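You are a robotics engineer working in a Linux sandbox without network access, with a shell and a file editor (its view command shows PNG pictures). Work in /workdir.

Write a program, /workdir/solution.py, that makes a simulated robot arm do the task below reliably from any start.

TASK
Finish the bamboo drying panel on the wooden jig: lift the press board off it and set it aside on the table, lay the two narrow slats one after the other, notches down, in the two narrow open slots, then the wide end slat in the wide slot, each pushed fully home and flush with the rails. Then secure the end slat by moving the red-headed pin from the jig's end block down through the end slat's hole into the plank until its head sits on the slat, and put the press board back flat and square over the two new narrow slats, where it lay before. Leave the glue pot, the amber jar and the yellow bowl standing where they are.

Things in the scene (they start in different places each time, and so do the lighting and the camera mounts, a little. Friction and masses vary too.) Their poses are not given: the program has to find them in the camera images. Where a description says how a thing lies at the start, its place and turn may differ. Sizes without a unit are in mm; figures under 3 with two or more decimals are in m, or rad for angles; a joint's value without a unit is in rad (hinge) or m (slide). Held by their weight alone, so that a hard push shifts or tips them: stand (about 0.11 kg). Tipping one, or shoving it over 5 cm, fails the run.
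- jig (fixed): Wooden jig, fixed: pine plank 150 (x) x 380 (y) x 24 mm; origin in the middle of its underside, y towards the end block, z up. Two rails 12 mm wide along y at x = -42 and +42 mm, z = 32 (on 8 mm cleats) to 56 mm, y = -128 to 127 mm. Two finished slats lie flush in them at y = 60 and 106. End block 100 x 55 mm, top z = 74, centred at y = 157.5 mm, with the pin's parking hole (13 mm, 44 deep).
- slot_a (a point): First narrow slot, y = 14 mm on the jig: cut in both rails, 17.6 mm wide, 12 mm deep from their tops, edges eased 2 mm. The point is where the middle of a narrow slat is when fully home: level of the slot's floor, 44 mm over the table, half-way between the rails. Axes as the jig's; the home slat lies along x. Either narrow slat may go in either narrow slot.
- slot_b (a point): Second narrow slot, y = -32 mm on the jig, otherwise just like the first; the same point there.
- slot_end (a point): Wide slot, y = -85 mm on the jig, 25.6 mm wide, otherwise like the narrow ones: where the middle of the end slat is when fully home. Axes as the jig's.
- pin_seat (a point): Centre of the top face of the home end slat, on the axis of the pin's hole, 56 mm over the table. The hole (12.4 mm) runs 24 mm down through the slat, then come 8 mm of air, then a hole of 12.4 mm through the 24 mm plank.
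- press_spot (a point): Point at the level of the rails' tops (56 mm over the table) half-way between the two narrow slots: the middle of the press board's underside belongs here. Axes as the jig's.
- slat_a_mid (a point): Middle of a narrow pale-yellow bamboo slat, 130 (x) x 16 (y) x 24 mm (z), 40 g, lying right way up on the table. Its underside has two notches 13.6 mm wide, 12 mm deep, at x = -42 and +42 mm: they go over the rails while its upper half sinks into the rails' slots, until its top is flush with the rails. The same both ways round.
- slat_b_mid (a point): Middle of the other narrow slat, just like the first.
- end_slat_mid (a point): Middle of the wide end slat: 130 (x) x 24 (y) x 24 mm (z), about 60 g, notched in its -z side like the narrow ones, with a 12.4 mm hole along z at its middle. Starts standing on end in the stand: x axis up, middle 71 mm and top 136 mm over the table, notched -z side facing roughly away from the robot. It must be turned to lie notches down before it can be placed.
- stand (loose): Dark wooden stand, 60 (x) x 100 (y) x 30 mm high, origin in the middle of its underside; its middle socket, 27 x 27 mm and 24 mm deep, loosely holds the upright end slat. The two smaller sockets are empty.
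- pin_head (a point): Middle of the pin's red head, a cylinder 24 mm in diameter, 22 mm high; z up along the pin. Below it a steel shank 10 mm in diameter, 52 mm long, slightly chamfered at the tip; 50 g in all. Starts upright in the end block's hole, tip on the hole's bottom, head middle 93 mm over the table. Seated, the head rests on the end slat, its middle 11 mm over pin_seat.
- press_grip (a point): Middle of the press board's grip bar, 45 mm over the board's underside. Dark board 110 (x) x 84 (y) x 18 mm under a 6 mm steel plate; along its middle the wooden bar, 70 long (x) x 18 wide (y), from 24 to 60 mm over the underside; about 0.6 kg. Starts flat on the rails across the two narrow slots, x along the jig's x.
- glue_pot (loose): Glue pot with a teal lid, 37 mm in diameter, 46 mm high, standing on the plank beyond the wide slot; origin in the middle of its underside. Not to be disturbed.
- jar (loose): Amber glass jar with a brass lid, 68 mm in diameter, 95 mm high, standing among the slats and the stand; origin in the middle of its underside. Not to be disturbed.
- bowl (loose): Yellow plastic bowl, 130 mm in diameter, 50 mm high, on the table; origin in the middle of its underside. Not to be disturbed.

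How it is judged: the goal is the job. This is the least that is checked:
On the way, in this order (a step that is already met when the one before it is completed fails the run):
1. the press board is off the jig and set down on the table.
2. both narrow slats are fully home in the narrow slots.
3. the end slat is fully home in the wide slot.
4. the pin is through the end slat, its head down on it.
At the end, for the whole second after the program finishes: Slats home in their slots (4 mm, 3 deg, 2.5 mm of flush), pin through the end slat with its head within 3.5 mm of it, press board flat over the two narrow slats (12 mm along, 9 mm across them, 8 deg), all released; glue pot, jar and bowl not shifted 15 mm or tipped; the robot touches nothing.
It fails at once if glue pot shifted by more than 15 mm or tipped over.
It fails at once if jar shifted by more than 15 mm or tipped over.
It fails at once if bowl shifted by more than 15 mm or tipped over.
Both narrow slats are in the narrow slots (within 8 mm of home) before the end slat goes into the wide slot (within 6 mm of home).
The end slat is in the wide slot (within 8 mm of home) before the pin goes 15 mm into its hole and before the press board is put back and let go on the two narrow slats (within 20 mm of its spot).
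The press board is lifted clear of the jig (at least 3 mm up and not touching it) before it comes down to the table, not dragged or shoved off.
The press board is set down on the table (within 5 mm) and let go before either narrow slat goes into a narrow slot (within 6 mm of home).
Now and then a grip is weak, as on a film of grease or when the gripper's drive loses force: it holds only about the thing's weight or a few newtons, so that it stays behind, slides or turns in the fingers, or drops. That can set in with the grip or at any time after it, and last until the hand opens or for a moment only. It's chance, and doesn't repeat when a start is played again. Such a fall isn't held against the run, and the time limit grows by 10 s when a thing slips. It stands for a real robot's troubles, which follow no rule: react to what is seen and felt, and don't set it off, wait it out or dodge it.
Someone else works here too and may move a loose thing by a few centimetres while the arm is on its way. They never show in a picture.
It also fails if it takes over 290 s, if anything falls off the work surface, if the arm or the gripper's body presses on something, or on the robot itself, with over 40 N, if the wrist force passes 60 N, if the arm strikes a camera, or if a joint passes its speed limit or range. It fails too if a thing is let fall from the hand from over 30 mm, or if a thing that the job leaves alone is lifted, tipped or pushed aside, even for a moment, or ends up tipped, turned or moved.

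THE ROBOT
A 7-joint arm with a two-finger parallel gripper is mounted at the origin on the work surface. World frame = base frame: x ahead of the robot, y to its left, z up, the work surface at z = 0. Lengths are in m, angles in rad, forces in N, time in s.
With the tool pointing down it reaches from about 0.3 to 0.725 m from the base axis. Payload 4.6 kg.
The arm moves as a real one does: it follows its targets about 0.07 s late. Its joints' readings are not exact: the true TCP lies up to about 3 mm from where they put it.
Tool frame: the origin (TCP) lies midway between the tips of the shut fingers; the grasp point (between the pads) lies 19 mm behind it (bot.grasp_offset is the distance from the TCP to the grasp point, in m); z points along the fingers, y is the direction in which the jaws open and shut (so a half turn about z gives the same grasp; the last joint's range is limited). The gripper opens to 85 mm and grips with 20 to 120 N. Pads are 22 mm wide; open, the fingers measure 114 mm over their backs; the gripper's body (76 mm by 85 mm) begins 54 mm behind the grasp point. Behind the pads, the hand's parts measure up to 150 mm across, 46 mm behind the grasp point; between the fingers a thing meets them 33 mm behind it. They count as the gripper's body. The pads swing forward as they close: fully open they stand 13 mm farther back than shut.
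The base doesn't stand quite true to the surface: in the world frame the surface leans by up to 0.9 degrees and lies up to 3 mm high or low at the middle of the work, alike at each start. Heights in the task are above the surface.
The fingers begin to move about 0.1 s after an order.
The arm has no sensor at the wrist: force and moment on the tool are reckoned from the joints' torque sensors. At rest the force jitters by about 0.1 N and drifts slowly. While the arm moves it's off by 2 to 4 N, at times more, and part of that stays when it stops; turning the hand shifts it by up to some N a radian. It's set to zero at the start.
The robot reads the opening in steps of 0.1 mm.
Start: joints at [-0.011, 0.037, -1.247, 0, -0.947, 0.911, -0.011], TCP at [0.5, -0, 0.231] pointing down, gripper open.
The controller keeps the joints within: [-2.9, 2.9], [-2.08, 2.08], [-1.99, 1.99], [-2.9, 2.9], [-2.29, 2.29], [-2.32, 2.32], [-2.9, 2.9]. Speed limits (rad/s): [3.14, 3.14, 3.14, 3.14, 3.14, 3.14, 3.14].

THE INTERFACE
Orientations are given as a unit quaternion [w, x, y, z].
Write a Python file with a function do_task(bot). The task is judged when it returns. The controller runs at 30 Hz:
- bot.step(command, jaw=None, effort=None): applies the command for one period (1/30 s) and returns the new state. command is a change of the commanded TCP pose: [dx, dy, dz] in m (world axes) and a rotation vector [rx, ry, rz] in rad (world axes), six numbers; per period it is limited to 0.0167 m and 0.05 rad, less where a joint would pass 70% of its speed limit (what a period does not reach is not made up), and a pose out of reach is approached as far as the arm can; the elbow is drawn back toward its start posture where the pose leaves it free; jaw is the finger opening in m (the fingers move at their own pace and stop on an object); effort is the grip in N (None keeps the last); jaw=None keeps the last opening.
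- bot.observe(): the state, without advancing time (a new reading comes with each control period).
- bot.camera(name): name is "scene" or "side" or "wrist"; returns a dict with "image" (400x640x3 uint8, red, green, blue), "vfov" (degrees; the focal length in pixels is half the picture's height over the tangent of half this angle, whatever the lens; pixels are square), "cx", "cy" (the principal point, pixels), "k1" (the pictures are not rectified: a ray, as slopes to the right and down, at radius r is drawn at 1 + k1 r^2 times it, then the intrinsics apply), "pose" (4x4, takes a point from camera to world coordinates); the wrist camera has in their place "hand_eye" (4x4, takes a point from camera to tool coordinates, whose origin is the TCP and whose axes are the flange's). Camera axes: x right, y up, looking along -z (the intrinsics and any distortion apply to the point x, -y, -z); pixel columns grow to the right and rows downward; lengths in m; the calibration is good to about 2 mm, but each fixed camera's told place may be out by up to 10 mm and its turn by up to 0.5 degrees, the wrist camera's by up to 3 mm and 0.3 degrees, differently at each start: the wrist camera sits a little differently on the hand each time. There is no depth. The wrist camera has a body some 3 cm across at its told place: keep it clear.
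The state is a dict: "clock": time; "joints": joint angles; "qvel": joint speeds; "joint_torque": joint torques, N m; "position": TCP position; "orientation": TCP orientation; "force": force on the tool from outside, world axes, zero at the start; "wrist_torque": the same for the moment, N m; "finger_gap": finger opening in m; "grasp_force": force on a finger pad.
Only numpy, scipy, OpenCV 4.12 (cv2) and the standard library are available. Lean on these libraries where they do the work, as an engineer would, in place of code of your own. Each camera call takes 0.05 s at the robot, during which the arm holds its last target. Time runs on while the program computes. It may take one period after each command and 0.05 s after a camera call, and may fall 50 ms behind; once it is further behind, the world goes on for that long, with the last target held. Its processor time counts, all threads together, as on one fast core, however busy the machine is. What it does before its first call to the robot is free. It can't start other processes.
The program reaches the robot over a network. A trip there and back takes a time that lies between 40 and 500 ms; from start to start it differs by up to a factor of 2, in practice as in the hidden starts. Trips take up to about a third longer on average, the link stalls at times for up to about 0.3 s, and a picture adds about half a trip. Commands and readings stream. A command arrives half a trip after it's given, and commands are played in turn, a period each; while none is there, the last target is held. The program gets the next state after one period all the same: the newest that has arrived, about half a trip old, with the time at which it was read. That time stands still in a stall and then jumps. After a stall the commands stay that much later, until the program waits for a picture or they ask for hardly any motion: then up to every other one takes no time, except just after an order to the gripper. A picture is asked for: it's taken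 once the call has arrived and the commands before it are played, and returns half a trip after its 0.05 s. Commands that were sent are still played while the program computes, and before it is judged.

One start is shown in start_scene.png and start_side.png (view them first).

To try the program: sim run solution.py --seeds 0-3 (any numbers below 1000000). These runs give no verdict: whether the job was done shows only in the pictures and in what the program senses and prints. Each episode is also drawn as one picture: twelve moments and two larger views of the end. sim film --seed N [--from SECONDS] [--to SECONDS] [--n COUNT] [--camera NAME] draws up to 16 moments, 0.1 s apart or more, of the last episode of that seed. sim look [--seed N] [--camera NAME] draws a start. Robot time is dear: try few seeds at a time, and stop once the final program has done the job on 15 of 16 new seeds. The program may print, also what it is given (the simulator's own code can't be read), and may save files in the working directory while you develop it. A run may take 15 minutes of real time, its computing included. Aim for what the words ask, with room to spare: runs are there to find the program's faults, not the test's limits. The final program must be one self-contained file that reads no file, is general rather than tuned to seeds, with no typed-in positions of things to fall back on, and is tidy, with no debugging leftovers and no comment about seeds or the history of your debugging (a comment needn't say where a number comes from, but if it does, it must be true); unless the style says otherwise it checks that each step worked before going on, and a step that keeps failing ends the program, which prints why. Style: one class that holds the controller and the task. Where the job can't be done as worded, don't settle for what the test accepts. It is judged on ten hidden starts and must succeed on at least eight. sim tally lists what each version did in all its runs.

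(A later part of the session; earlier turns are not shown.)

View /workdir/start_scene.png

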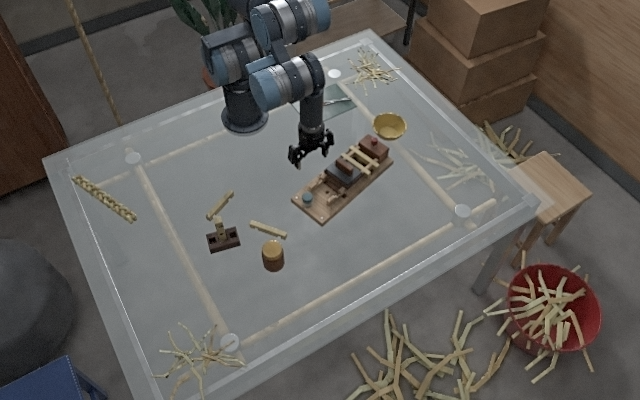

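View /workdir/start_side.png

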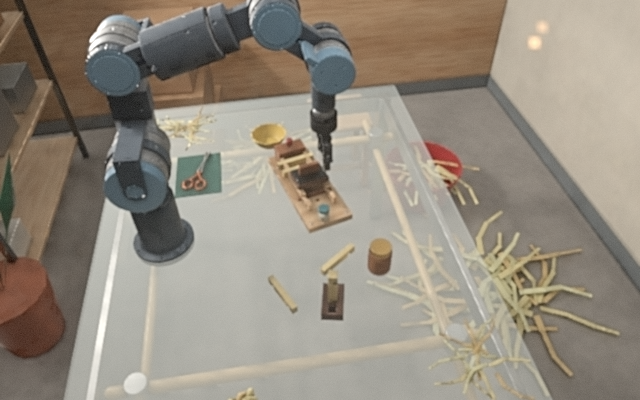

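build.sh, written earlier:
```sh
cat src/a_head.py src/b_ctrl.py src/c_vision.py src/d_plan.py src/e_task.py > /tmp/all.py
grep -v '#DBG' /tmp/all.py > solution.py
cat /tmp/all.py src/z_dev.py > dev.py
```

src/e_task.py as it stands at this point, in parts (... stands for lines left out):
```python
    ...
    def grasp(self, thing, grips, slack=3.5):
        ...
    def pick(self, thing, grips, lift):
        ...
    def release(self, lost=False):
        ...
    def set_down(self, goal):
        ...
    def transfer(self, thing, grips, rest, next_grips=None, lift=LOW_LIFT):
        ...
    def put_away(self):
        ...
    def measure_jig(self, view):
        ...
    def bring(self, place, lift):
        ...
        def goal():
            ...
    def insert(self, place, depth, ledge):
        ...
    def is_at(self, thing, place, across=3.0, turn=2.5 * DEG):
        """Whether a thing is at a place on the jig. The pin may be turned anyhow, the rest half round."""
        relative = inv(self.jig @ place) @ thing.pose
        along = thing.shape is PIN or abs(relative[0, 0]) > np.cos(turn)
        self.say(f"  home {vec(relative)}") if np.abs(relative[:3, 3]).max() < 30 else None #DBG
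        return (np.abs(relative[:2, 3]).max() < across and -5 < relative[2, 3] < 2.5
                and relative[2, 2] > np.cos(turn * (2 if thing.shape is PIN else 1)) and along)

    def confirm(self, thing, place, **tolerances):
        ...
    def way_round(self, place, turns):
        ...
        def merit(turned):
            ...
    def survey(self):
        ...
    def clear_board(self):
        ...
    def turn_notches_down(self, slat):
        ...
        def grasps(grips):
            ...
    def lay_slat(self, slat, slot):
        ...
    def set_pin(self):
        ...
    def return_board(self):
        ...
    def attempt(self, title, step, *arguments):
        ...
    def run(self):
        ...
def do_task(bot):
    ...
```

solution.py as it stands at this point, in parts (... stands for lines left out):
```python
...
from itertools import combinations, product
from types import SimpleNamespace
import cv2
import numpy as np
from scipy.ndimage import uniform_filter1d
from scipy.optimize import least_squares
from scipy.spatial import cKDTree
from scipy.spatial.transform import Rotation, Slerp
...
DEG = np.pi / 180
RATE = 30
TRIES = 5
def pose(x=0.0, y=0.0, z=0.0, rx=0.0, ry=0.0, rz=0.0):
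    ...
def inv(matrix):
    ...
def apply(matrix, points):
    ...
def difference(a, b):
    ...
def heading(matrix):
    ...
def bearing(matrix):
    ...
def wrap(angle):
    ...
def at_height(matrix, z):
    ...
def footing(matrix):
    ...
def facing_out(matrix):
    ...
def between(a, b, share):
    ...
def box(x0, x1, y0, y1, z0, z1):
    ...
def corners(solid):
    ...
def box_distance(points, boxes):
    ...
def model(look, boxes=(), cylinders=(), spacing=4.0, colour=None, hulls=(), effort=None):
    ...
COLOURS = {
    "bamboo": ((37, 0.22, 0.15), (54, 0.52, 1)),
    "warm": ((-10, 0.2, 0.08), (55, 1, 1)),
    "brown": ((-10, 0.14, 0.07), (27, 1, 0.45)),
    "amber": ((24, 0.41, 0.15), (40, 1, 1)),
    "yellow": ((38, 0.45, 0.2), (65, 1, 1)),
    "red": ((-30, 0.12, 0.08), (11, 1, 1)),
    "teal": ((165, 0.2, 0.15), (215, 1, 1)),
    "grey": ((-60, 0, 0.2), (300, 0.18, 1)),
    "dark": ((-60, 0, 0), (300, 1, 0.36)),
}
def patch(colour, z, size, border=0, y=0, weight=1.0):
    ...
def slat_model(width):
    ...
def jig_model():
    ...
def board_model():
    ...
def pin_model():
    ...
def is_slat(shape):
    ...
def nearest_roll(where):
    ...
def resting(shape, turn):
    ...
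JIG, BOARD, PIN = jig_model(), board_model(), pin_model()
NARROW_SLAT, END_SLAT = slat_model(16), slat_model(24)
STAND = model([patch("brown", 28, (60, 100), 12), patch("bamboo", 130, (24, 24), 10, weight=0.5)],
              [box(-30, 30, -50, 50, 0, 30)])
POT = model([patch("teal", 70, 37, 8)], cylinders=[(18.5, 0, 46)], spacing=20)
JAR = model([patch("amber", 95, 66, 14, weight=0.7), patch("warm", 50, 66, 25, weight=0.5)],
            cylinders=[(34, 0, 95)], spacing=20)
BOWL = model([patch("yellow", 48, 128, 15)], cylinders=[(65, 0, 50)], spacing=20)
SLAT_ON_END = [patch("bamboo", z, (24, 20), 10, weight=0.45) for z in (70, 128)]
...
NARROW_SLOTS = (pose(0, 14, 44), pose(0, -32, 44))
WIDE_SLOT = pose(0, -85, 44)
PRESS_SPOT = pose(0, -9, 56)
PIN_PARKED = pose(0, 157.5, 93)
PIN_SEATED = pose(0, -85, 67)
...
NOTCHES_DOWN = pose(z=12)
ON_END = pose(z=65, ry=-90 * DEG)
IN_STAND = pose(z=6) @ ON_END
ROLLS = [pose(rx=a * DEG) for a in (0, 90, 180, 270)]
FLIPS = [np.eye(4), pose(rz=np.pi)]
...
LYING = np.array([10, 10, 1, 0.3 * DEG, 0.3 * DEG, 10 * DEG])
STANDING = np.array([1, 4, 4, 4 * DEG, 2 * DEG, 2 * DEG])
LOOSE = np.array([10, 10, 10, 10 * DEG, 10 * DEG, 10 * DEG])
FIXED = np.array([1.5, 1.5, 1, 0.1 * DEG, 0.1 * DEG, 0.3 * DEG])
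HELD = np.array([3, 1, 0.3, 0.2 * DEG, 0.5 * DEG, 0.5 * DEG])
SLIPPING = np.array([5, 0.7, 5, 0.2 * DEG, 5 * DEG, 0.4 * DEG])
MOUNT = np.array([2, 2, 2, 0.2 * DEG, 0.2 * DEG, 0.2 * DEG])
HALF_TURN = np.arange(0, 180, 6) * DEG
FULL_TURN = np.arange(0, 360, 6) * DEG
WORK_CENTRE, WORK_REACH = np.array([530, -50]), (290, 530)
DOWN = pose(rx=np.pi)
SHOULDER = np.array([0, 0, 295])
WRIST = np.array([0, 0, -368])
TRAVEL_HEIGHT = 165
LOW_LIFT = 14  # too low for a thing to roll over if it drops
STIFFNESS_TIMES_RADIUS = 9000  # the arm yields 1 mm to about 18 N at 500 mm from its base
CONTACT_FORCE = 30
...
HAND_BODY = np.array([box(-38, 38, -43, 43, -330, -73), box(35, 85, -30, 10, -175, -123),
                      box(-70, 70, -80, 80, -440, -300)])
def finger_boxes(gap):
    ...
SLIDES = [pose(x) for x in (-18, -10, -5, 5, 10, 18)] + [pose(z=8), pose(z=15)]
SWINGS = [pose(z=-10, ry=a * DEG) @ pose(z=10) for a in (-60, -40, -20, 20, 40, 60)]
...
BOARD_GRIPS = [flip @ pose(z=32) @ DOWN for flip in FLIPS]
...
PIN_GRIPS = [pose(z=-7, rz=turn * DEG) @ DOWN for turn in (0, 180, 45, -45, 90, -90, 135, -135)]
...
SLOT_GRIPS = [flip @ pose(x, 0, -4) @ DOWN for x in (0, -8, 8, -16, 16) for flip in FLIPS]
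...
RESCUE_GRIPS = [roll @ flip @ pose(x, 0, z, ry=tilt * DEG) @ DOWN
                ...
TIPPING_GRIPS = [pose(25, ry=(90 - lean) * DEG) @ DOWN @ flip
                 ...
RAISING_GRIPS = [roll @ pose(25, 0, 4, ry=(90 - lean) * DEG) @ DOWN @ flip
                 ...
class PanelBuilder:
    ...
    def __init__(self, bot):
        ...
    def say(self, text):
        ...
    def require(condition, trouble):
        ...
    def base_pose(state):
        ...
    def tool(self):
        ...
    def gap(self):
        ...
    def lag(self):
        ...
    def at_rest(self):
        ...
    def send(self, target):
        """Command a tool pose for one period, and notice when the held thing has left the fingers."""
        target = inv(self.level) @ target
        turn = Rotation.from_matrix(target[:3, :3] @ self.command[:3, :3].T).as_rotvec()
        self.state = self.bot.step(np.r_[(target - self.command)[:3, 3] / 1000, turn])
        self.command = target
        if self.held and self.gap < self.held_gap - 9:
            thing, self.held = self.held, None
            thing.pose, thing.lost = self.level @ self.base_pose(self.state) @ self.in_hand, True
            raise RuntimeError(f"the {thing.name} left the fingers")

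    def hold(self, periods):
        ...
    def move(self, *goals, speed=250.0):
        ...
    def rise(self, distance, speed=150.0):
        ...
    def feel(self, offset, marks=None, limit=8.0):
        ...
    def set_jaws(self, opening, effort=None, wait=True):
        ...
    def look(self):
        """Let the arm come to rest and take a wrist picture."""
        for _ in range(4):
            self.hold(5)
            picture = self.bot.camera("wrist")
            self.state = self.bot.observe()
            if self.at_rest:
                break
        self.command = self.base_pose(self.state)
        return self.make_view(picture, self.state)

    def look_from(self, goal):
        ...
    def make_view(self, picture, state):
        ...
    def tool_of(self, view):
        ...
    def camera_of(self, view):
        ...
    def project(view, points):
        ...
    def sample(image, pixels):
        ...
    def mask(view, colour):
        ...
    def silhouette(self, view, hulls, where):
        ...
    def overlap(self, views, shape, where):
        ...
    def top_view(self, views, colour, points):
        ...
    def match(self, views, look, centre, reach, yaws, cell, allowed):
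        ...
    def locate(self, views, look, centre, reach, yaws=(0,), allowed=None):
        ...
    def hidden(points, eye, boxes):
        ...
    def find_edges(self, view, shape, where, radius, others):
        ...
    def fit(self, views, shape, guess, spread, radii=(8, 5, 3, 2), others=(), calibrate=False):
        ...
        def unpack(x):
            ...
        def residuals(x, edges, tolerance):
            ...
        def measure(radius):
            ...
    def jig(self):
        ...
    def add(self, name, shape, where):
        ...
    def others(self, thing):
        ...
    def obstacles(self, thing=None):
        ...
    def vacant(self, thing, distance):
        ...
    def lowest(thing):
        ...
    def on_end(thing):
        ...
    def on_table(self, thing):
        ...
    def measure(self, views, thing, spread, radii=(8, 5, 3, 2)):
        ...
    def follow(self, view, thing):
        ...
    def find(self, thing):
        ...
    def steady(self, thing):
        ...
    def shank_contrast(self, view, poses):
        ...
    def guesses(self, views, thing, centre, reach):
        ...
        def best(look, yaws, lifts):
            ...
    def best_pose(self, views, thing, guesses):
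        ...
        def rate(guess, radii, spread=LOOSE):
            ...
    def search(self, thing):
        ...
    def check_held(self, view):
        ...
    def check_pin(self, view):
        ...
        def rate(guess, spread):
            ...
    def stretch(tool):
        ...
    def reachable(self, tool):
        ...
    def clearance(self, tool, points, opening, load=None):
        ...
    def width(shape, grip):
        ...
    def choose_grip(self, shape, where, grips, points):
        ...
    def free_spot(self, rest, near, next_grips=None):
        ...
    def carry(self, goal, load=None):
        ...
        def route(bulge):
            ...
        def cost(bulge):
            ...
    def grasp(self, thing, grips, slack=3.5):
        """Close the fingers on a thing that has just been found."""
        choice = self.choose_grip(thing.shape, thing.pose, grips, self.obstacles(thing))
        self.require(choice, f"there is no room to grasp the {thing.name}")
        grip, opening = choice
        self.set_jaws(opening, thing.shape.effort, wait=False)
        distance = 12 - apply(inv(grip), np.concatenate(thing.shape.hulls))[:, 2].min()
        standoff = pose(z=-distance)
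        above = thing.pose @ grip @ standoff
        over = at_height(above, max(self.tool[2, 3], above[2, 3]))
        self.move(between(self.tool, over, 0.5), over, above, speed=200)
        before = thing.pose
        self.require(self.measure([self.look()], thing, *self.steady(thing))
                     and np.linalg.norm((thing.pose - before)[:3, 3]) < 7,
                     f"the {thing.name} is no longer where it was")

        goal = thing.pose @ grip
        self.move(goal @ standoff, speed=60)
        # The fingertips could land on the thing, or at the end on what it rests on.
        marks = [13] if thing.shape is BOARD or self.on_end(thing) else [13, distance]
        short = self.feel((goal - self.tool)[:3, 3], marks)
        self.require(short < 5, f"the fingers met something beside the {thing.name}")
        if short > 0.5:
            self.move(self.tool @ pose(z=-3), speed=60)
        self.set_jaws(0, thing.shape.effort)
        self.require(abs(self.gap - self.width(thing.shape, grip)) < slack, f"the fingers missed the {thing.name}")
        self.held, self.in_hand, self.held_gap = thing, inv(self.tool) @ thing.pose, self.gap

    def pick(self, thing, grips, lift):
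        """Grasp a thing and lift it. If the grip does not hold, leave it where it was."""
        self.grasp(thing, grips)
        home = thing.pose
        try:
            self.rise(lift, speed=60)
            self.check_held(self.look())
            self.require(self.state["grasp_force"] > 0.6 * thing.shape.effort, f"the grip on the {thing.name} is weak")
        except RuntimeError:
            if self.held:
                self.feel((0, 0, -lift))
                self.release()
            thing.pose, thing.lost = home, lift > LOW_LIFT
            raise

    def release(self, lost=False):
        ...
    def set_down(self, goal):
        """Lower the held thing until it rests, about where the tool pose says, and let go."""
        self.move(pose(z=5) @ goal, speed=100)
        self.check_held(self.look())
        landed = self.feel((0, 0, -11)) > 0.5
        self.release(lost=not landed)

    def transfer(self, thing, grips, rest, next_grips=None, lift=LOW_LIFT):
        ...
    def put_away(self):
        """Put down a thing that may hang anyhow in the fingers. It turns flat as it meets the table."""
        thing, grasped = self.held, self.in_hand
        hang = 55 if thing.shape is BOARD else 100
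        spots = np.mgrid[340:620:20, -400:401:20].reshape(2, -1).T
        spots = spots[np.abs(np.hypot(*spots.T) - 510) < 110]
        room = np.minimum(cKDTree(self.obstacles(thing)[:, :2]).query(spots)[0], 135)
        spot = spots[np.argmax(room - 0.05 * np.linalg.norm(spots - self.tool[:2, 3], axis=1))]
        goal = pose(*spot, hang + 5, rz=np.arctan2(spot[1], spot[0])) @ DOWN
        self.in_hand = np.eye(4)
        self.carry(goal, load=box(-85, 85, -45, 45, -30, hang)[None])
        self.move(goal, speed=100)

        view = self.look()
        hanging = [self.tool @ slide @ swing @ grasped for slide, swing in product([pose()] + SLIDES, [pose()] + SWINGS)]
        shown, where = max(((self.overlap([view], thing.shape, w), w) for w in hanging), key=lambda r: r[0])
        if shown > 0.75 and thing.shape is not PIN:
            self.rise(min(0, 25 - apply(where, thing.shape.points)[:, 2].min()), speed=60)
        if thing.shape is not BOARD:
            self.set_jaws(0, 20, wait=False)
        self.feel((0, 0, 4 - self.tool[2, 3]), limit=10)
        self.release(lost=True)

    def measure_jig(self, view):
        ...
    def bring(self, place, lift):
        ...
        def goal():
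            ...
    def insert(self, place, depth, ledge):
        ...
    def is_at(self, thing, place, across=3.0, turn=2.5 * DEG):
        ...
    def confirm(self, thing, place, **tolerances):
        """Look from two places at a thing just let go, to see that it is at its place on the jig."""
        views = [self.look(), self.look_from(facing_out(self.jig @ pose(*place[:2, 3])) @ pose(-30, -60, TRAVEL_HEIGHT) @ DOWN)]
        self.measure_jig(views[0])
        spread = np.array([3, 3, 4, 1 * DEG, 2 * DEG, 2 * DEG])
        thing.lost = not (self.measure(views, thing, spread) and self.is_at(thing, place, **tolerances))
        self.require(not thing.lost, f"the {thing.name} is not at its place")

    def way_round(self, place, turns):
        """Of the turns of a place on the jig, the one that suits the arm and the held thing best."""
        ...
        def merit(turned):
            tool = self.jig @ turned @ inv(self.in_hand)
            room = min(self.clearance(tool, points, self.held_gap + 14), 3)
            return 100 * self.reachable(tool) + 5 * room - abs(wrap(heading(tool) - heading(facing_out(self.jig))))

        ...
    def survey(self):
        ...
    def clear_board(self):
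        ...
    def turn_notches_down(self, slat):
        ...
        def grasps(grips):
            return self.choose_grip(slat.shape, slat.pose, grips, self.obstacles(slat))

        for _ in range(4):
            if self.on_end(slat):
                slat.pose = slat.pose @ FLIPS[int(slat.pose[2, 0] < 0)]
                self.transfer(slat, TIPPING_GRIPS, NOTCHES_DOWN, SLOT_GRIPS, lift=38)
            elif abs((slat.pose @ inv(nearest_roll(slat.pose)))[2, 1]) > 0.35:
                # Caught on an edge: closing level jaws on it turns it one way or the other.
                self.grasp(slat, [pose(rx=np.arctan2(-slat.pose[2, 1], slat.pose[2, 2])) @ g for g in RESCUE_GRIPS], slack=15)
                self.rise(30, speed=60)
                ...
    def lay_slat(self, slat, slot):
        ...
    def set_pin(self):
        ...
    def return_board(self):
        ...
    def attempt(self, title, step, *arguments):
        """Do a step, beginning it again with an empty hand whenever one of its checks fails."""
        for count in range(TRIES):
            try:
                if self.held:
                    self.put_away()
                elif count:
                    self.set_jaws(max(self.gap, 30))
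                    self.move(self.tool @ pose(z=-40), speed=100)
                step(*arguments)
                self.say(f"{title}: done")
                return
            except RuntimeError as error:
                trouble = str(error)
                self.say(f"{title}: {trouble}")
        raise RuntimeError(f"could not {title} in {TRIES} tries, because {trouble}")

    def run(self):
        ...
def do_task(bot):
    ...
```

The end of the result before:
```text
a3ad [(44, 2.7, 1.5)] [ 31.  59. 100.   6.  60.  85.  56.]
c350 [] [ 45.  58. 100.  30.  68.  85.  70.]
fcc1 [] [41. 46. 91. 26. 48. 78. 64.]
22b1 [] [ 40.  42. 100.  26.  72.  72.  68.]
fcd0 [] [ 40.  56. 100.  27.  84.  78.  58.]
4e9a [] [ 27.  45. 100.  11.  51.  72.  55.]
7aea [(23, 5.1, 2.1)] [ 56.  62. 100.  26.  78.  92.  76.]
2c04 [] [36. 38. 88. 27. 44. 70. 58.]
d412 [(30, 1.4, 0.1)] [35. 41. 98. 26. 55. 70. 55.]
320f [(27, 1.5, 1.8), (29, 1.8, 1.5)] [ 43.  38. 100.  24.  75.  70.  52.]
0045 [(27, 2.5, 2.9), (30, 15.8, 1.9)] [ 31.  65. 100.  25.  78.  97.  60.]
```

```bash
cd /workdir; python3 - <<'E'
s=open('src/e_task.py').read()
s=s.replace('''        self.require(choice, f"there is no room to grasp the {thing.name}")
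''','''        thing.lost = not choice
        self.require(choice, f"there is no room to grasp the {thing.name}")
''')
s=s.replace('''        self.move(between(self.tool, over, 0.5), over, above, speed=200)
''','''        self.move(between(self.tool, over, 0.5), over, speed=200)
        if -over[2, 2] < np.cos(15 * DEG):
            self.look()
        self.move(above, speed=200)
''')
s=s.replace('''        self.require(abs(self.gap - self.width(thing.shape, grip)) < slack, f"the fingers missed the {thing.name}")
''','''        thing.lost = abs(self.gap - self.width(thing.shape, grip)) > slack
        self.require(not thing.lost, f"the fingers missed the {thing.name}")
''')
s=s.replace('''            self.require(self.state["grasp_force"] > 0.6 * thing.shape.effort, f"the grip on the {thing.name} is weak")''','''            self.require(self.state["grasp_force"] > 0.8 * thing.shape.effort,
                         f"the grip on the {thing.name} is weak")''')
s=s.replace('''        self.move(pose(z=5) @ goal, speed=100)
        self.check_held(self.look())
''','''        self.check_held(self.look())
        self.move(pose(z=5) @ goal, speed=100)
''')
s=s.replace("self.set_jaws(max(self.gap, 30))","self.set_jaws(np.clip(self.gap + 8, 30, 85))")
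s=s.replace('''        self.require(not thing.lost, f"the {thing.name} is not at its place")
''','''        self.require(not thing.lost, f"the {thing.name} is not at its place")
        x, y, z = (inv(self.jig @ place) @ thing.pose)[:3, 3]
        self.say(f"the {thing.name} is seen ({x:.1f}, {y:.1f}, {z:.1f}) mm from its place")
''')
s=s.replace('''        views = [self.look(), self.look_from(facing_out(self.jig @ pose(*place[:2, 3])) @ pose(-30, -60, TRAVEL_HEIGHT) @ DOWN)]
''','''        aside = facing_out(footing(self.jig @ place)) @ pose(-30, -60, TRAVEL_HEIGHT) @ DOWN
        views = [self.look(), self.look_from(aside)]
''')
s=s.replace('''        hanging = [self.tool @ slide @ swing @ grasped for slide, swing in product([pose()] + SLIDES, [pose()] + SWINGS)]
''','''        hanging = [self.tool @ slide @ swing @ grasped
                   for slide, swing in product([pose()] + SLIDES, [pose()] + SWINGS)]
''')
s=s.replace('''                self.grasp(slat, [pose(rx=np.arctan2(-slat.pose[2, 1], slat.pose[2, 2])) @ g for g in RESCUE_GRIPS], slack=15)
''','''                level = pose(rx=np.arctan2(-slat.pose[2, 1], slat.pose[2, 2]))
                self.grasp(slat, [level @ grip for grip in RESCUE_GRIPS], slack=15)
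''')
s=s.replace('''            return 100 * self.reachable(tool) + 5 * room - abs(wrap(heading(tool) - heading(facing_out(self.jig))))
''','''            askew = abs(wrap(heading(tool) - heading(facing_out(self.jig))))
            return 100 * self.reachable(tool) + 5 * room - askew
''')
s=s.replace('''        self.say(f"  home {vec(relative)}") if np.abs(relative[:3, 3]).max() < 30 else None #DBG
''','')
open('src/e_task.py','w').write(s)
s=open('src/b_ctrl.py').read()
s=s.replace("self.gap < self.held_gap - 9:","self.gap < 9:")
s=s.replace('''        """Let the arm come to rest and take a wrist picture."""''','''        """Let the arm come to rest and take a wrist picture.

        The command is set to the reading, since the controller drops what it cannot reach in time.
        """''')
open('src/b_ctrl.py','w').write(s)
E
sh build.sh; cat solution.py; awk 'length>112' solution.py | wc -l; python3 -m pyflakes solution.py
```

```text
"""Finish the bamboo drying panel with one arm and its wrist camera.

Things are found by matching coloured outlines in top-down maps made from the
wrist pictures, then measured by fitting the edges of their models. A held thing
and the jig are measured in the same picture just before they are put together.

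Lengths are in mm, angles in rad, forces in N. Poses are 4x4 matrices in the table
frame: the base frame, levelled to the work surface once the jig has been measured.
"""
from itertools import combinations, product
from types import SimpleNamespace

import cv2
import numpy as np
from scipy.ndimage import uniform_filter1d
from scipy.optimize import least_squares
from scipy.spatial import cKDTree
from scipy.spatial.transform import Rotation, Slerp

cv2.setNumThreads(1)
DEG = np.pi / 180
RATE = 30
TRIES = 5


# ---------------------------------------------------------------- geometry

def pose(x=0.0, y=0.0, z=0.0, rx=0.0, ry=0.0, rz=0.0):
    """Pose from a position and a rotation vector."""
    matrix = np.eye(4)
    matrix[:3, :3] = Rotation.from_rotvec([rx, ry, rz]).as_matrix()
    matrix[:3, 3] = x, y, z
    return matrix


def inv(matrix):
    return np.linalg.inv(matrix)


def apply(matrix, points):
    return np.asarray(points) @ matrix[:3, :3].T + matrix[:3, 3]


def difference(a, b):
    """Position and rotation vector of pose b as seen from pose a."""
    relative = inv(a) @ b
    return np.r_[relative[:3, 3], Rotation.from_matrix(relative[:3, :3]).as_rotvec()]


def heading(matrix):
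    return np.arctan2(matrix[1, 0], matrix[0, 0])


def bearing(matrix):
    return np.arctan2(matrix[1, 3], matrix[0, 3])


def wrap(angle):
    return (angle + np.pi) % (2 * np.pi) - np.pi


def at_height(matrix, z):
    return pose(z=z - matrix[2, 3]) @ matrix


def footing(matrix):
    """The level pose on the table under a pose."""
    return pose(*matrix[:2, 3], rz=heading(matrix))


def facing_out(matrix):
    """Of the two ways round of a symmetric thing, the one whose x points away from the robot."""
    return matrix @ pose(rz=np.pi * (abs(wrap(heading(matrix) - bearing(matrix))) > np.pi / 2))


def between(a, b, share):
    """Tool pose part of the way from a to b, turning the way round that the last joint allows."""
    yaws = [bearing(t) + wrap(heading(t) - bearing(t)) for t in (a, b)]
    tilts = Rotation.from_matrix([(pose(rz=-yaw) @ t)[:3, :3] for yaw, t in zip(yaws, (a, b))])
    place = a[:3, 3] + share * (b - a)[:3, 3]
    tilt = Slerp([0, 1], tilts)(share).as_rotvec()
    return pose(*place, rz=np.interp(share, [0, 1], yaws)) @ pose(0, 0, 0, *tilt)


def box(x0, x1, y0, y1, z0, z1):
    return np.array([[x0, y0, z0], [x1, y1, z1]], float)


def corners(solid):
    return np.array(list(product(*solid.T)))


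def box_distance(points, boxes):
    """Distance from each point to the nearest of the boxes, zero inside."""
    outside = np.maximum(boxes[:, None, 0] - points, points - boxes[:, None, 1])
    return np.linalg.norm(np.maximum(outside, 0), axis=2).min(axis=0)


def model(look, boxes=(), cylinders=(), spacing=4.0, colour=None, hulls=(), effort=None):
    """Describe a thing made of boxes and of (radius, z0, z1) cylinders about its z axis.

    `look` is its top view, `hulls` are the convex parts that show `colour` and are
    gripped with `effort`. Each edge point has its edge's direction, the normals of the
    two faces that meet there, and the widths of those faces. A cylinder's side has no
    width: it shows as an edge only where it is the outline.
    """
    axes, rows, solids = np.eye(3), [], list(boxes)
    for solid in boxes:
        size = solid[1] - solid[0]
        for (i, j), (a, b) in product(combinations(range(3), 2), product((0, 1), repeat=2)):
            k = 3 - i - j
            first, second = axes[i] * (2 * a - 1), axes[j] * (2 * b - 1)
            count = max(int(size[k] / spacing), 1)
            along = solid[0, k] + size[k] * (np.arange(count) + 0.5) / count
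            points = axes[i] * solid[a, i] + axes[j] * solid[b, j] + along[:, None] * axes[k]
            nudge = 0.2 * (first - second)
            free = np.minimum(*(box_distance(points + n, np.array(boxes)) for n in (nudge, -nudge)))
            rows += [np.r_[p, axes[k], first, second, size[j], size[i]] for p in points[free > 0]]
    for radius, z0, z1 in cylinders:
        solids.append(box(*np.tile([-0.7 * radius, 0.7 * radius], 2), z0, z1))
        for angle in np.arange(0, 360, 12) * DEG:
            out, before, after = (pose(rz=angle + a * DEG)[:3, 0] for a in (0, -6, 6))
            tangent = np.cross(axes[2], out)
            for z, sign in ((z0, -1), (z1, 1)):
                rows.append(np.r_[radius * out + z * axes[2], tangent, sign * axes[2], out,
                                  2 * radius, z1 - z0])
            rows += [np.r_[radius * out + z * axes[2], axes[2], before, after, 0, 0]
                     for z in np.arange(z0 + 1, z1, spacing / 2)]
    rows = np.array(rows)
    tops = [[x, y, high[2]] for low, high in solids
            for x in np.arange(low[0], high[0], 18) for y in np.arange(low[1], high[1], 18)]
    return SimpleNamespace(boxes=np.array(solids), points=rows[:, :3], tangents=rows[:, 3:6],
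                           normals=rows[:, 6:12].reshape(-1, 2, 3), widths=rows[:, 12:],
                           cloud=np.r_[rows[::4, :3], tops], look=look, colour=colour,
                           hulls=hulls, effort=effort)


# ---------------------------------------------------------------- the things

# Colour classes as ranges of hue (degrees, from -60), saturation and value.
COLOURS = {
    "bamboo": ((37, 0.22, 0.15), (54, 0.52, 1)),
    "warm": ((-10, 0.2, 0.08), (55, 1, 1)),
    "brown": ((-10, 0.14, 0.07), (27, 1, 0.45)),
    "amber": ((24, 0.41, 0.15), (40, 1, 1)),
    "yellow": ((38, 0.45, 0.2), (65, 1, 1)),
    "red": ((-30, 0.12, 0.08), (11, 1, 1)),
    "teal": ((165, 0.2, 0.15), (215, 1, 1)),
    "grey": ((-60, 0, 0.2), (300, 0.18, 1)),
    "dark": ((-60, 0, 0), (300, 1, 0.36)),
}


def patch(colour, z, size, border=0, y=0, weight=1.0):
    """Part of a top view: a rectangle (x, y size) or a disc (diameter) of one colour at
    height z, around which a border of the given width lacks that colour."""
    return SimpleNamespace(colour=colour, z=z, size=np.atleast_1d(size) / 2, border=border,
                           y=y, weight=weight)


def slat_model(width):
    boxes = [box(-65, 65, -width / 2, width / 2, 0, 12)]
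    boxes += [box(a, b, -width / 2, width / 2, -12, 0)
              for a, b in ((-65, -48.8), (-35.2, 35.2), (48.8, 65))]
    return model([patch("bamboo", 20, (130, width), 14)], boxes, spacing=2.5,
                 colour="bamboo", hulls=[corners(b) for b in boxes], effort=30)


def jig_model():
    look = [patch("warm", 24, (150, 380), 20, weight=0.7)]
    look += [patch("bamboo", 56, (130, 16), 12, y=y, weight=0.25) for y in (60, 106)]
    finished = [box(-65, 65, y - 8, y + 8, 32, 56) for y in (60, 106)]
    boxes = [box(-75, 75, -190, 190, 0, 24), box(-50, 50, 130, 185, 24, 74)] + finished
    for x in (-42, 42):
        boxes.append(box(x - 6, x + 6, -128, 127, 32, 44))
        boxes += [box(x - 6, x + 6, a, b, 44, 56)
                  for a, b in ((-128, -97.8), (-72.2, -40.8), (-23.2, 5.2), (22.8, 127))]
    return model(look, boxes, colour="bamboo", hulls=[corners(b) for b in finished])


def board_model():
    look = [patch("warm", 58, (70, 18), 12, weight=0.6), patch("dark", 20, (110, 84), 12, weight=0.6)]
    bar = box(-35, 35, -9, 9, 24, 60)
    return model(look, [box(-55, 55, -42, 42, 0, 18), box(-50, 50, -37, 37, 18, 24), bar],
                 spacing=3, colour="warm", hulls=[corners(bar)], effort=50)


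def pin_model():
    head = [apply(pose(rz=a * DEG), [12, 0, z]) for a in range(0, 360, 20) for z in (-10.5, 10.5)]
    return model([patch("red", 14, 24, 10)], cylinders=[(11.7, -10.5, 10.5), (5, -62.5, -11)],
                 colour="red", hulls=[np.array(head)], effort=30)


def is_slat(shape):
    return shape is NARROW_SLAT or shape is END_SLAT


def nearest_roll(where):
    """The quarter turns about its length that a slat has been given from notches down."""
    return max(ROLLS, key=lambda roll: roll[2, :3] @ where[2, :3])


def resting(shape, turn):
    """Pose in which a thing, turned so, rests on the table."""
    return pose(z=-apply(turn, shape.points)[:, 2].min()) @ turn


JIG, BOARD, PIN = jig_model(), board_model(), pin_model()
NARROW_SLAT, END_SLAT = slat_model(16), slat_model(24)
STAND = model([patch("brown", 28, (60, 100), 12), patch("bamboo", 130, (24, 24), 10, weight=0.5)],
              [box(-30, 30, -50, 50, 0, 30)])
POT = model([patch("teal", 70, 37, 8)], cylinders=[(18.5, 0, 46)], spacing=20)
JAR = model([patch("amber", 95, 66, 14, weight=0.7), patch("warm", 50, 66, 25, weight=0.5)],
            cylinders=[(34, 0, 95)], spacing=20)
BOWL = model([patch("yellow", 48, 128, 15)], cylinders=[(65, 0, 50)], spacing=20)
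SLAT_ON_END = [patch("bamboo", z, (24, 20), 10, weight=0.45) for z in (70, 128)]

# Places on the jig.
NARROW_SLOTS = (pose(0, 14, 44), pose(0, -32, 44))
WIDE_SLOT = pose(0, -85, 44)
PRESS_SPOT = pose(0, -9, 56)
PIN_PARKED = pose(0, 157.5, 93)
PIN_SEATED = pose(0, -85, 67)

# A slat's ways of resting on the table and in the stand.
NOTCHES_DOWN = pose(z=12)
ON_END = pose(z=65, ry=-90 * DEG)
IN_STAND = pose(z=6) @ ON_END
ROLLS = [pose(rx=a * DEG) for a in (0, 90, 180, 270)]
FLIPS = [np.eye(4), pose(rz=np.pi)]

# How far a fitted pose may stray from its guess: x, y, z and the turns about them.
LYING = np.array([10, 10, 1, 0.3 * DEG, 0.3 * DEG, 10 * DEG])
STANDING = np.array([1, 4, 4, 4 * DEG, 2 * DEG, 2 * DEG])
LOOSE = np.array([10, 10, 10, 10 * DEG, 10 * DEG, 10 * DEG])
FIXED = np.array([1.5, 1.5, 1, 0.1 * DEG, 0.1 * DEG, 0.3 * DEG])
HELD = np.array([3, 1, 0.3, 0.2 * DEG, 0.5 * DEG, 0.5 * DEG])
SLIPPING = np.array([5, 0.7, 5, 0.2 * DEG, 5 * DEG, 0.4 * DEG])
MOUNT = np.array([2, 2, 2, 0.2 * DEG, 0.2 * DEG, 0.2 * DEG])

HALF_TURN = np.arange(0, 180, 6) * DEG
FULL_TURN = np.arange(0, 360, 6) * DEG
WORK_CENTRE, WORK_REACH = np.array([530, -50]), (290, 530)


# ---------------------------------------------------------------- the robot

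DOWN = pose(rx=np.pi)
SHOULDER = np.array([0, 0, 295])
WRIST = np.array([0, 0, -368])
TRAVEL_HEIGHT = 165
LOW_LIFT = 14  # too low for a thing to roll over if it drops
STIFFNESS_TIMES_RADIUS = 9000  # the arm yields 1 mm to about 18 N at 500 mm from its base
CONTACT_FORCE = 30

# The gripper's body, the camera and the wrist, in the tool frame.
HAND_BODY = np.array([box(-38, 38, -43, 43, -330, -73), box(35, 85, -30, 10, -175, -123),
                      box(-70, 70, -80, 80, -440, -300)])


def finger_boxes(gap):
    """Boxes around the fingers and their links in the tool frame, at an opening."""
    half, tip = gap / 2, -13 * (gap / 85) ** 2.7
    right = [box(-11, 11, half, half + 14.5, tip - 38, tip),
             box(-14, 14, half + 1, half + 30, tip - 50, tip - 34),
             box(-19, 19, half + 1, 63 + gap / 7, -90, tip - 47),
             box(-19, 19, 0.45 * half, half + 1, -90, -70)]
    return np.array(right + [np.sort(b * [1, -1, 1], axis=0) for b in right])


# Ways in which a thing can slide or turn between the pads, in the tool frame.
SLIDES = [pose(x) for x in (-18, -10, -5, 5, 10, 18)] + [pose(z=8), pose(z=15)]
SWINGS = [pose(z=-10, ry=a * DEG) @ pose(z=10) for a in (-60, -40, -20, 20, 40, 60)]

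# Grips are tool poses in a thing's own frame, the preferred ones first.
BOARD_GRIPS = [flip @ pose(z=32) @ DOWN for flip in FLIPS]
# Along the pin if it stands, aslant if it lies: the hand then leans the other way to set it.
PIN_GRIPS = [pose(z=-7, rz=turn * DEG) @ DOWN for turn in (0, 180, 45, -45, 90, -90, 135, -135)]
PIN_GRIPS += [pose(z=z, ry=-lean * DEG) @ DOWN @ flip
              for flip in FLIPS for lean in (20, 32, 42, 50) for z in (-2, -6, 2)]
# From above and between the rails, so that the slat can go straight into a slot.
SLOT_GRIPS = [flip @ pose(x, 0, -4) @ DOWN for x in (0, -8, 8, -16, 16) for flip in FLIPS]
# Anywhere along the slat, whichever side is up.
RESCUE_GRIPS = [roll @ flip @ pose(x, 0, z, ry=tilt * DEG) @ DOWN
                for tilt in (0, 20, -20) for z in (0, 4) for x in (0, -20, 20, -40, 40)
                for roll in ROLLS for flip in FLIPS]
# Aslant near the +x end: the hand leans one way with the slat on end, the other with it lying.
TIPPING_GRIPS = [pose(25, ry=(90 - lean) * DEG) @ DOWN @ flip
                 for flip in FLIPS for lean in (45, 40, 35)]
RAISING_GRIPS = [roll @ pose(25, 0, 4, ry=(90 - lean) * DEG) @ DOWN @ flip
                 for flip in FLIPS for lean in (45, 50) for roll in ROLLS]


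class PanelBuilder:
    """The arm's controller, its eyes, and the steps of the job.

    A check that fails raises RuntimeError. The step is then begun again from what is seen.
    """

    def __init__(self, bot):
        self.bot = bot
        self.state = bot.observe()
        self.level = np.eye(4)  # base frame to table frame
        self.command = self.base_pose(self.state)
        self.hand_eye = None
        self.things = {}
        self.held = None
        self.in_hand = None  # pose of the held thing in the tool frame
        self.held_gap = None

    def say(self, text):
        print(f"{self.state['clock']:6.1f} s  {text}")

    @staticmethod
    def require(condition, trouble):
        if not condition:
            raise RuntimeError(trouble)

    # ------------------------------------------------------------ arm and gripper

    @staticmethod
    def base_pose(state):
        turn = Rotation.from_quat(state["orientation"], scalar_first=True)
        return pose(*1000 * np.asarray(state["position"]), *turn.as_rotvec())

    @property
    def tool(self):
        return self.level @ self.command

    @property
    def gap(self):
        return 1000 * self.state["finger_gap"]

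    @property
    def lag(self):
        """How far the command is ahead of the last reading."""
        return (self.command - self.base_pose(self.state))[:3, 3]

    @property
    def at_rest(self):
        return np.abs(self.state["qvel"]).max() < 0.012

    def send(self, target):
        """Command a tool pose for one period, and notice when the held thing has left the fingers."""
        target = inv(self.level) @ target
        turn = Rotation.from_matrix(target[:3, :3] @ self.command[:3, :3].T).as_rotvec()
        self.state = self.bot.step(np.r_[(target - self.command)[:3, 3] / 1000, turn])
        self.command = target
        if self.held and self.gap < 9:
            thing, self.held = self.held, None
            thing.pose, thing.lost = self.level @ self.base_pose(self.state) @ self.in_hand, True
            raise RuntimeError(f"the {thing.name} left the fingers")

    def hold(self, periods):
        """Stand still, and return the mean force on the tool."""
        forces = []
        for _ in range(periods):
            self.state = self.bot.step(np.zeros(6))
< truncated lines 359-949 >
...     distance = 12 - apply(inv(grip), np.concatenate(thing.shape.hulls))[:, 2].min()
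        standoff = pose(z=-distance)
        above = thing.pose @ grip @ standoff
        over = at_height(above, max(self.tool[2, 3], above[2, 3]))
        self.move(between(self.tool, over, 0.5), over, speed=200)
        if -over[2, 2] < np.cos(15 * DEG):
            self.look()
        self.move(above, speed=200)
        before = thing.pose
        self.require(self.measure([self.look()], thing, *self.steady(thing))
                     and np.linalg.norm((thing.pose - before)[:3, 3]) < 7,
                     f"the {thing.name} is no longer where it was")

        goal = thing.pose @ grip
        self.move(goal @ standoff, speed=60)
        # The fingertips could land on the thing, or at the end on what it rests on.
        marks = [13] if thing.shape is BOARD or self.on_end(thing) else [13, distance]
        short = self.feel((goal - self.tool)[:3, 3], marks)
        self.require(short < 5, f"the fingers met something beside the {thing.name}")
        if short > 0.5:
            self.move(self.tool @ pose(z=-3), speed=60)
        self.set_jaws(0, thing.shape.effort)
        thing.lost = abs(self.gap - self.width(thing.shape, grip)) > slack
        self.require(not thing.lost, f"the fingers missed the {thing.name}")
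        self.held, self.in_hand, self.held_gap = thing, inv(self.tool) @ thing.pose, self.gap

    def pick(self, thing, grips, lift):
        """Grasp a thing and lift it. If the grip does not hold, leave it where it was."""
        self.grasp(thing, grips)
        home = thing.pose
        try:
            self.rise(lift, speed=60)
            self.check_held(self.look())
            self.require(self.state["grasp_force"] > 0.8 * thing.shape.effort,
                         f"the grip on the {thing.name} is weak")
        except RuntimeError:
            if self.held:
                self.feel((0, 0, -lift))
                self.release()
            thing.pose, thing.lost = home, lift > LOW_LIFT
            raise

    def release(self, lost=False):
        """Open the fingers and draw them back."""
        thing, self.held = self.held, None
        thing.pose, thing.lost = self.tool @ self.in_hand, lost
        self.set_jaws(self.held_gap + (14 if thing.shape is not BOARD else 30))
        self.move(self.tool @ pose(z=-55), speed=150)

    def set_down(self, goal):
        """Lower the held thing until it rests, about where the tool pose says, and let go."""
        self.check_held(self.look())
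        self.move(pose(z=5) @ goal, speed=100)
        landed = self.feel((0, 0, -11)) > 0.5
        self.release(lost=not landed)

    def transfer(self, thing, grips, rest, next_grips=None, lift=LOW_LIFT):
        """Pick a thing up and leave it on free table, resting as `rest`."""
        self.pick(thing, grips, lift)
        goal = self.free_spot(rest, thing.pose[:2, 3], next_grips)
        self.carry(goal)
        self.set_down(goal)

    def put_away(self):
        """Put down a thing that may hang anyhow in the fingers. It turns flat as it meets the table."""
        thing, grasped = self.held, self.in_hand
        hang = 55 if thing.shape is BOARD else 100
        spots = np.mgrid[340:620:20, -400:401:20].reshape(2, -1).T
        spots = spots[np.abs(np.hypot(*spots.T) - 510) < 110]
        room = np.minimum(cKDTree(self.obstacles(thing)[:, :2]).query(spots)[0], 135)
        spot = spots[np.argmax(room - 0.05 * np.linalg.norm(spots - self.tool[:2, 3], axis=1))]
        goal = pose(*spot, hang + 5, rz=np.arctan2(spot[1], spot[0])) @ DOWN
        self.in_hand = np.eye(4)
        self.carry(goal, load=box(-85, 85, -45, 45, -30, hang)[None])
        self.move(goal, speed=100)

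        view = self.look()
        hanging = [self.tool @ slide @ swing @ grasped
                   for slide, swing in product([pose()] + SLIDES, [pose()] + SWINGS)]
        shown, where = max(((self.overlap([view], thing.shape, w), w) for w in hanging), key=lambda r: r[0])
        if shown > 0.75 and thing.shape is not PIN:
            self.rise(min(0, 25 - apply(where, thing.shape.points)[:, 2].min()), speed=60)
        if thing.shape is not BOARD:
            self.set_jaws(0, 20, wait=False)
        self.feel((0, 0, 4 - self.tool[2, 3]), limit=10)
        self.release(lost=True)

    def measure_jig(self, view):
        """Take up the arm's own error here: the jig is fixed, but seems to shift with the arm's pose."""
        self.measure([view], self.things["jig"], FIXED, (5, 3, 2))

    def bring(self, place, lift):
        """Bring the held thing to `lift` above a place on the jig, seeing both in one picture."""
        def goal():
            return self.jig @ pose(z=lift) @ place @ inv(self.in_hand)

        self.carry(pose(z=8) @ goal())
        self.move(pose(z=8) @ goal(), speed=100)
        for count in range(5):
            view = self.look()
            self.check_held(view)
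            self.measure_jig(view)
            error = np.abs(difference(self.tool, goal())[:3]).max()
            self.move(goal(), speed=60)
            if count and error < 1:
                return
        raise RuntimeError(f"the {self.held.name} does not settle over its place")

    def insert(self, place, depth, ledge):
        """Push the held thing `depth` into its place on the jig, and let go.

        It may catch at the mouth or `ledge` deeper. It is then tried a little aside.
        """
        self.bring(place, depth + 5)
        start, stroke = self.tool, depth + 11
        for x, y in ((0, 0), (-0.8, 0), (0.8, 0), (0, -0.8), (0, 0.8), (-1.6, 0), (1.6, 0)):
            self.move(pose(*self.jig[:3, :3] @ [x, y, 0]) @ start, speed=60)
            gone = stroke - self.feel((0, 0, -stroke), 5 + np.array([0, ledge, depth, depth + 5]))
            short = depth + 5 - gone
            if short < 4:
                return self.release()
            self.say(f"the {self.held.name} caught {short:.0f} mm above its place")
            self.rise(gone, speed=60)
            self.check_held(self.look())
        raise RuntimeError(f"the {self.held.name} does not go in")

    def is_at(self, thing, place, across=3.0, turn=2.5 * DEG):
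        """Whether a thing is at a place on the jig. The pin may be turned anyhow, the rest half round."""
        relative = inv(self.jig @ place) @ thing.pose
        along = thing.shape is PIN or abs(relative[0, 0]) > np.cos(turn)
        return (np.abs(relative[:2, 3]).max() < across and -5 < relative[2, 3] < 2.5
                and relative[2, 2] > np.cos(turn * (2 if thing.shape is PIN else 1)) and along)

    def confirm(self, thing, place, **tolerances):
        """Look from two places at a thing just let go, to see that it is at its place on the jig."""
        aside = facing_out(footing(self.jig @ place)) @ pose(-30, -60, TRAVEL_HEIGHT) @ DOWN
        views = [self.look(), self.look_from(aside)]
        self.measure_jig(views[0])
        spread = np.array([3, 3, 4, 1 * DEG, 2 * DEG, 2 * DEG])
        thing.lost = not (self.measure(views, thing, spread) and self.is_at(thing, place, **tolerances))
        self.require(not thing.lost, f"the {thing.name} is not at its place")
        x, y, z = (inv(self.jig @ place) @ thing.pose)[:3, 3]
        self.say(f"the {thing.name} is seen ({x:.1f}, {y:.1f}, {z:.1f}) mm from its place")

    def way_round(self, place, turns):
        """Of the turns of a place on the jig, the one that suits the arm and the held thing best."""
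        points = self.obstacles(self.held)

        def merit(turned):
            tool = self.jig @ turned @ inv(self.in_hand)
            room = min(self.clearance(tool, points, self.held_gap + 14), 3)
            askew = abs(wrap(heading(tool) - heading(facing_out(self.jig))))
            return 100 * self.reachable(tool) + 5 * room - askew

        return max((place @ pose(rz=turn) for turn in turns), key=merit)

    # ------------------------------------------------------------ the job

    def survey(self):
        """Find everything, level the frame to the table and calibrate the wrist camera."""
        self.things = {}
        views = [self.look_from(pose(x, y, 370) @ DOWN)
                 for x, y in ((430, -280), (590, -310), (590, 30), (400, 260))]
        rough, score = self.locate(views, JIG.look, WORK_CENTRE, WORK_REACH, FULL_TURN)
        self.require(score > 0.4, "the jig is not to be seen")
        close = [self.look_from(facing_out(rough) @ pose(rz=turn * DEG) @ pose(-30, 0, z) @ DOWN)
                 for turn, z in ((80, 230), (-70, 200), (0, TRAVEL_HEIGHT))]
        found, agreement = self.fit(views + close, JIG, rough, LOOSE, (8, 5, 3, 2, 2),
                                    [(BOARD, rough @ PRESS_SPOT)], calibrate=True)
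        self.require(agreement > 0.6, "the jig's edges do not fit its model")
        self.level = footing(found) @ inv(found) @ self.level
        self.add("jig", JIG, footing(found))
        self.add("press board", BOARD, self.jig @ PRESS_SPOT)
        self.add("pin", PIN, self.jig @ PIN_PARKED)
        self.add("pot", POT, self.locate(views + close, POT.look, self.jig[:2, 3], 220)[0] @ pose(z=24))
        for name, shape, yaws, rest in (
                ("bowl", BOWL, (0,), pose()),
                ("stand", STAND, HALF_TURN, pose()),
                ("first slat", NARROW_SLAT, HALF_TURN, NOTCHES_DOWN),
                ("second slat", NARROW_SLAT, HALF_TURN, NOTCHES_DOWN),
                ("jar", JAR, (0,), pose())):
            where, score = self.locate(views, shape.look, WORK_CENTRE, WORK_REACH, yaws, self.vacant(None, 20))
            if score > 0.35:
                self.add(name, shape, facing_out(where) @ rest)
            else:
                self.require(shape is JAR or shape is BOWL, f"the {name} is not to be seen")
                self.say(f"the {name} is not in the work area")
        self.measure(views, self.things["stand"], LYING, (12, 8, 5, 3, 2))
        self.add("end slat", END_SLAT, self.things["stand"].pose @ IN_STAND)

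    def clear_board(self):
        board = self.things["press board"]
        self.find(board)
        if not self.on_table(board):
            board.pose = facing_out(board.pose)
            self.transfer(board, BOARD_GRIPS, pose())
            self.find(board)
        self.require(self.on_table(board), "the press board does not lie on the table")

    def turn_notches_down(self, slat):
        """Leave a slat on the table with its notches down and room to grasp it, however it lies."""
        def grasps(grips):
            return self.choose_grip(slat.shape, slat.pose, grips, self.obstacles(slat))

        for _ in range(4):
            if self.on_end(slat):
                slat.pose = slat.pose @ FLIPS[int(slat.pose[2, 0] < 0)]
                self.transfer(slat, TIPPING_GRIPS, NOTCHES_DOWN, SLOT_GRIPS, lift=38)
            elif abs((slat.pose @ inv(nearest_roll(slat.pose)))[2, 1]) > 0.35:
                # Caught on an edge: closing level jaws on it turns it one way or the other.
                level = pose(rx=np.arctan2(-slat.pose[2, 1], slat.pose[2, 2]))
                self.grasp(slat, [level @ grip for grip in RESCUE_GRIPS], slack=15)
                self.rise(30, speed=60)
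                self.put_away()
            elif slat.pose[2, 2] > 0.7:
                if grasps(SLOT_GRIPS) and abs(slat.pose[2, 0]) < 0.1:
                    return
                self.transfer(slat, RESCUE_GRIPS, NOTCHES_DOWN, SLOT_GRIPS, lift=30)
            else:
                if not grasps(RAISING_GRIPS):
                    slat.pose = slat.pose @ FLIPS[1]
                if grasps(RAISING_GRIPS):
                    self.transfer(slat, RAISING_GRIPS, ON_END, TIPPING_GRIPS)
                else:
                    rest = resting(slat.shape, nearest_roll(slat.pose))
                    self.transfer(slat, RESCUE_GRIPS, rest, RAISING_GRIPS, lift=30)
            self.find(slat)
        raise RuntimeError(f"the {slat.name} does not come to lie notches down")

    def lay_slat(self, slat, slot):
        self.find(slat)
        if self.is_at(slat, slot):
            return
        self.turn_notches_down(slat)
        slat.pose = facing_out(slat.pose)
        self.pick(slat, SLOT_GRIPS, LOW_LIFT if self.on_table(slat) else 30)
        self.insert(self.way_round(slot, (0, np.pi)), depth=24, ledge=12)
        self.confirm(slat, slot)

    def set_pin(self):
        pin = self.things["pin"]
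        self.find(pin)
        if self.is_at(pin, PIN_SEATED):
            return
        # The pin is round: give it the turn that its grips expect.
        if pin.pose[2, 2] > 0.99:
            pin.pose = pose(*pin.pose[:3, 3], rz=heading(facing_out(self.jig)))
        else:
            pin.pose = pin.pose @ pose(rz=np.arctan2(-pin.pose[2, 1], -pin.pose[2, 0]))
        self.pick(pin, PIN_GRIPS, 56)
        # Aim half-way between the hole in the slat and the hole in the plank.
        play = np.clip(difference(self.jig @ WIDE_SLOT, self.things["end slat"].pose)[:2], -0.8, 0.8)
        self.insert(self.way_round(pose(*play / 2) @ PIN_SEATED, FULL_TURN[::3]), depth=52, ledge=32)
        self.confirm(pin, PIN_SEATED)

    def return_board(self):
        board, tolerances = self.things["press board"], {"across": 5, "turn": 4 * DEG}
        self.find(board)
        if self.is_at(board, PRESS_SPOT, **tolerances):
            return
        board.pose = facing_out(board.pose)
        self.pick(board, BOARD_GRIPS, LOW_LIFT)
        self.bring(self.way_round(PRESS_SPOT, (0, np.pi)), 6)
        self.feel((0, 0, -12))
        self.release()
        self.confirm(board, PRESS_SPOT, **tolerances)

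    def attempt(self, title, step, *arguments):
        """Do a step, beginning it again with an empty hand whenever one of its checks fails."""
        for count in range(TRIES):
            try:
                if self.held:
                    self.put_away()
                elif count:
                    self.set_jaws(np.clip(self.gap + 8, 30, 85))
                    self.move(self.tool @ pose(z=-40), speed=100)
                step(*arguments)
                self.say(f"{title}: done")
                return
            except RuntimeError as error:
                trouble = str(error)
                self.say(f"{title}: {trouble}")
        raise RuntimeError(f"could not {title} in {TRIES} tries, because {trouble}")

    def run(self):
        self.attempt("survey the table", self.survey)
        self.attempt("set the press board aside", self.clear_board)
        for name, slot in zip(("first slat", "second slat", "end slat"), (*NARROW_SLOTS, WIDE_SLOT)):
            self.attempt(f"lay the {name}", self.lay_slat, self.things[name], slot)
        self.attempt("set the pin", self.set_pin)
        self.attempt("put the press board back", self.return_board)


def do_task(bot):
    builder = PanelBuilder(bot)
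    try:
        builder.run()
    except RuntimeError as reason:
        builder.say(f"stopped: {reason}")
2
```

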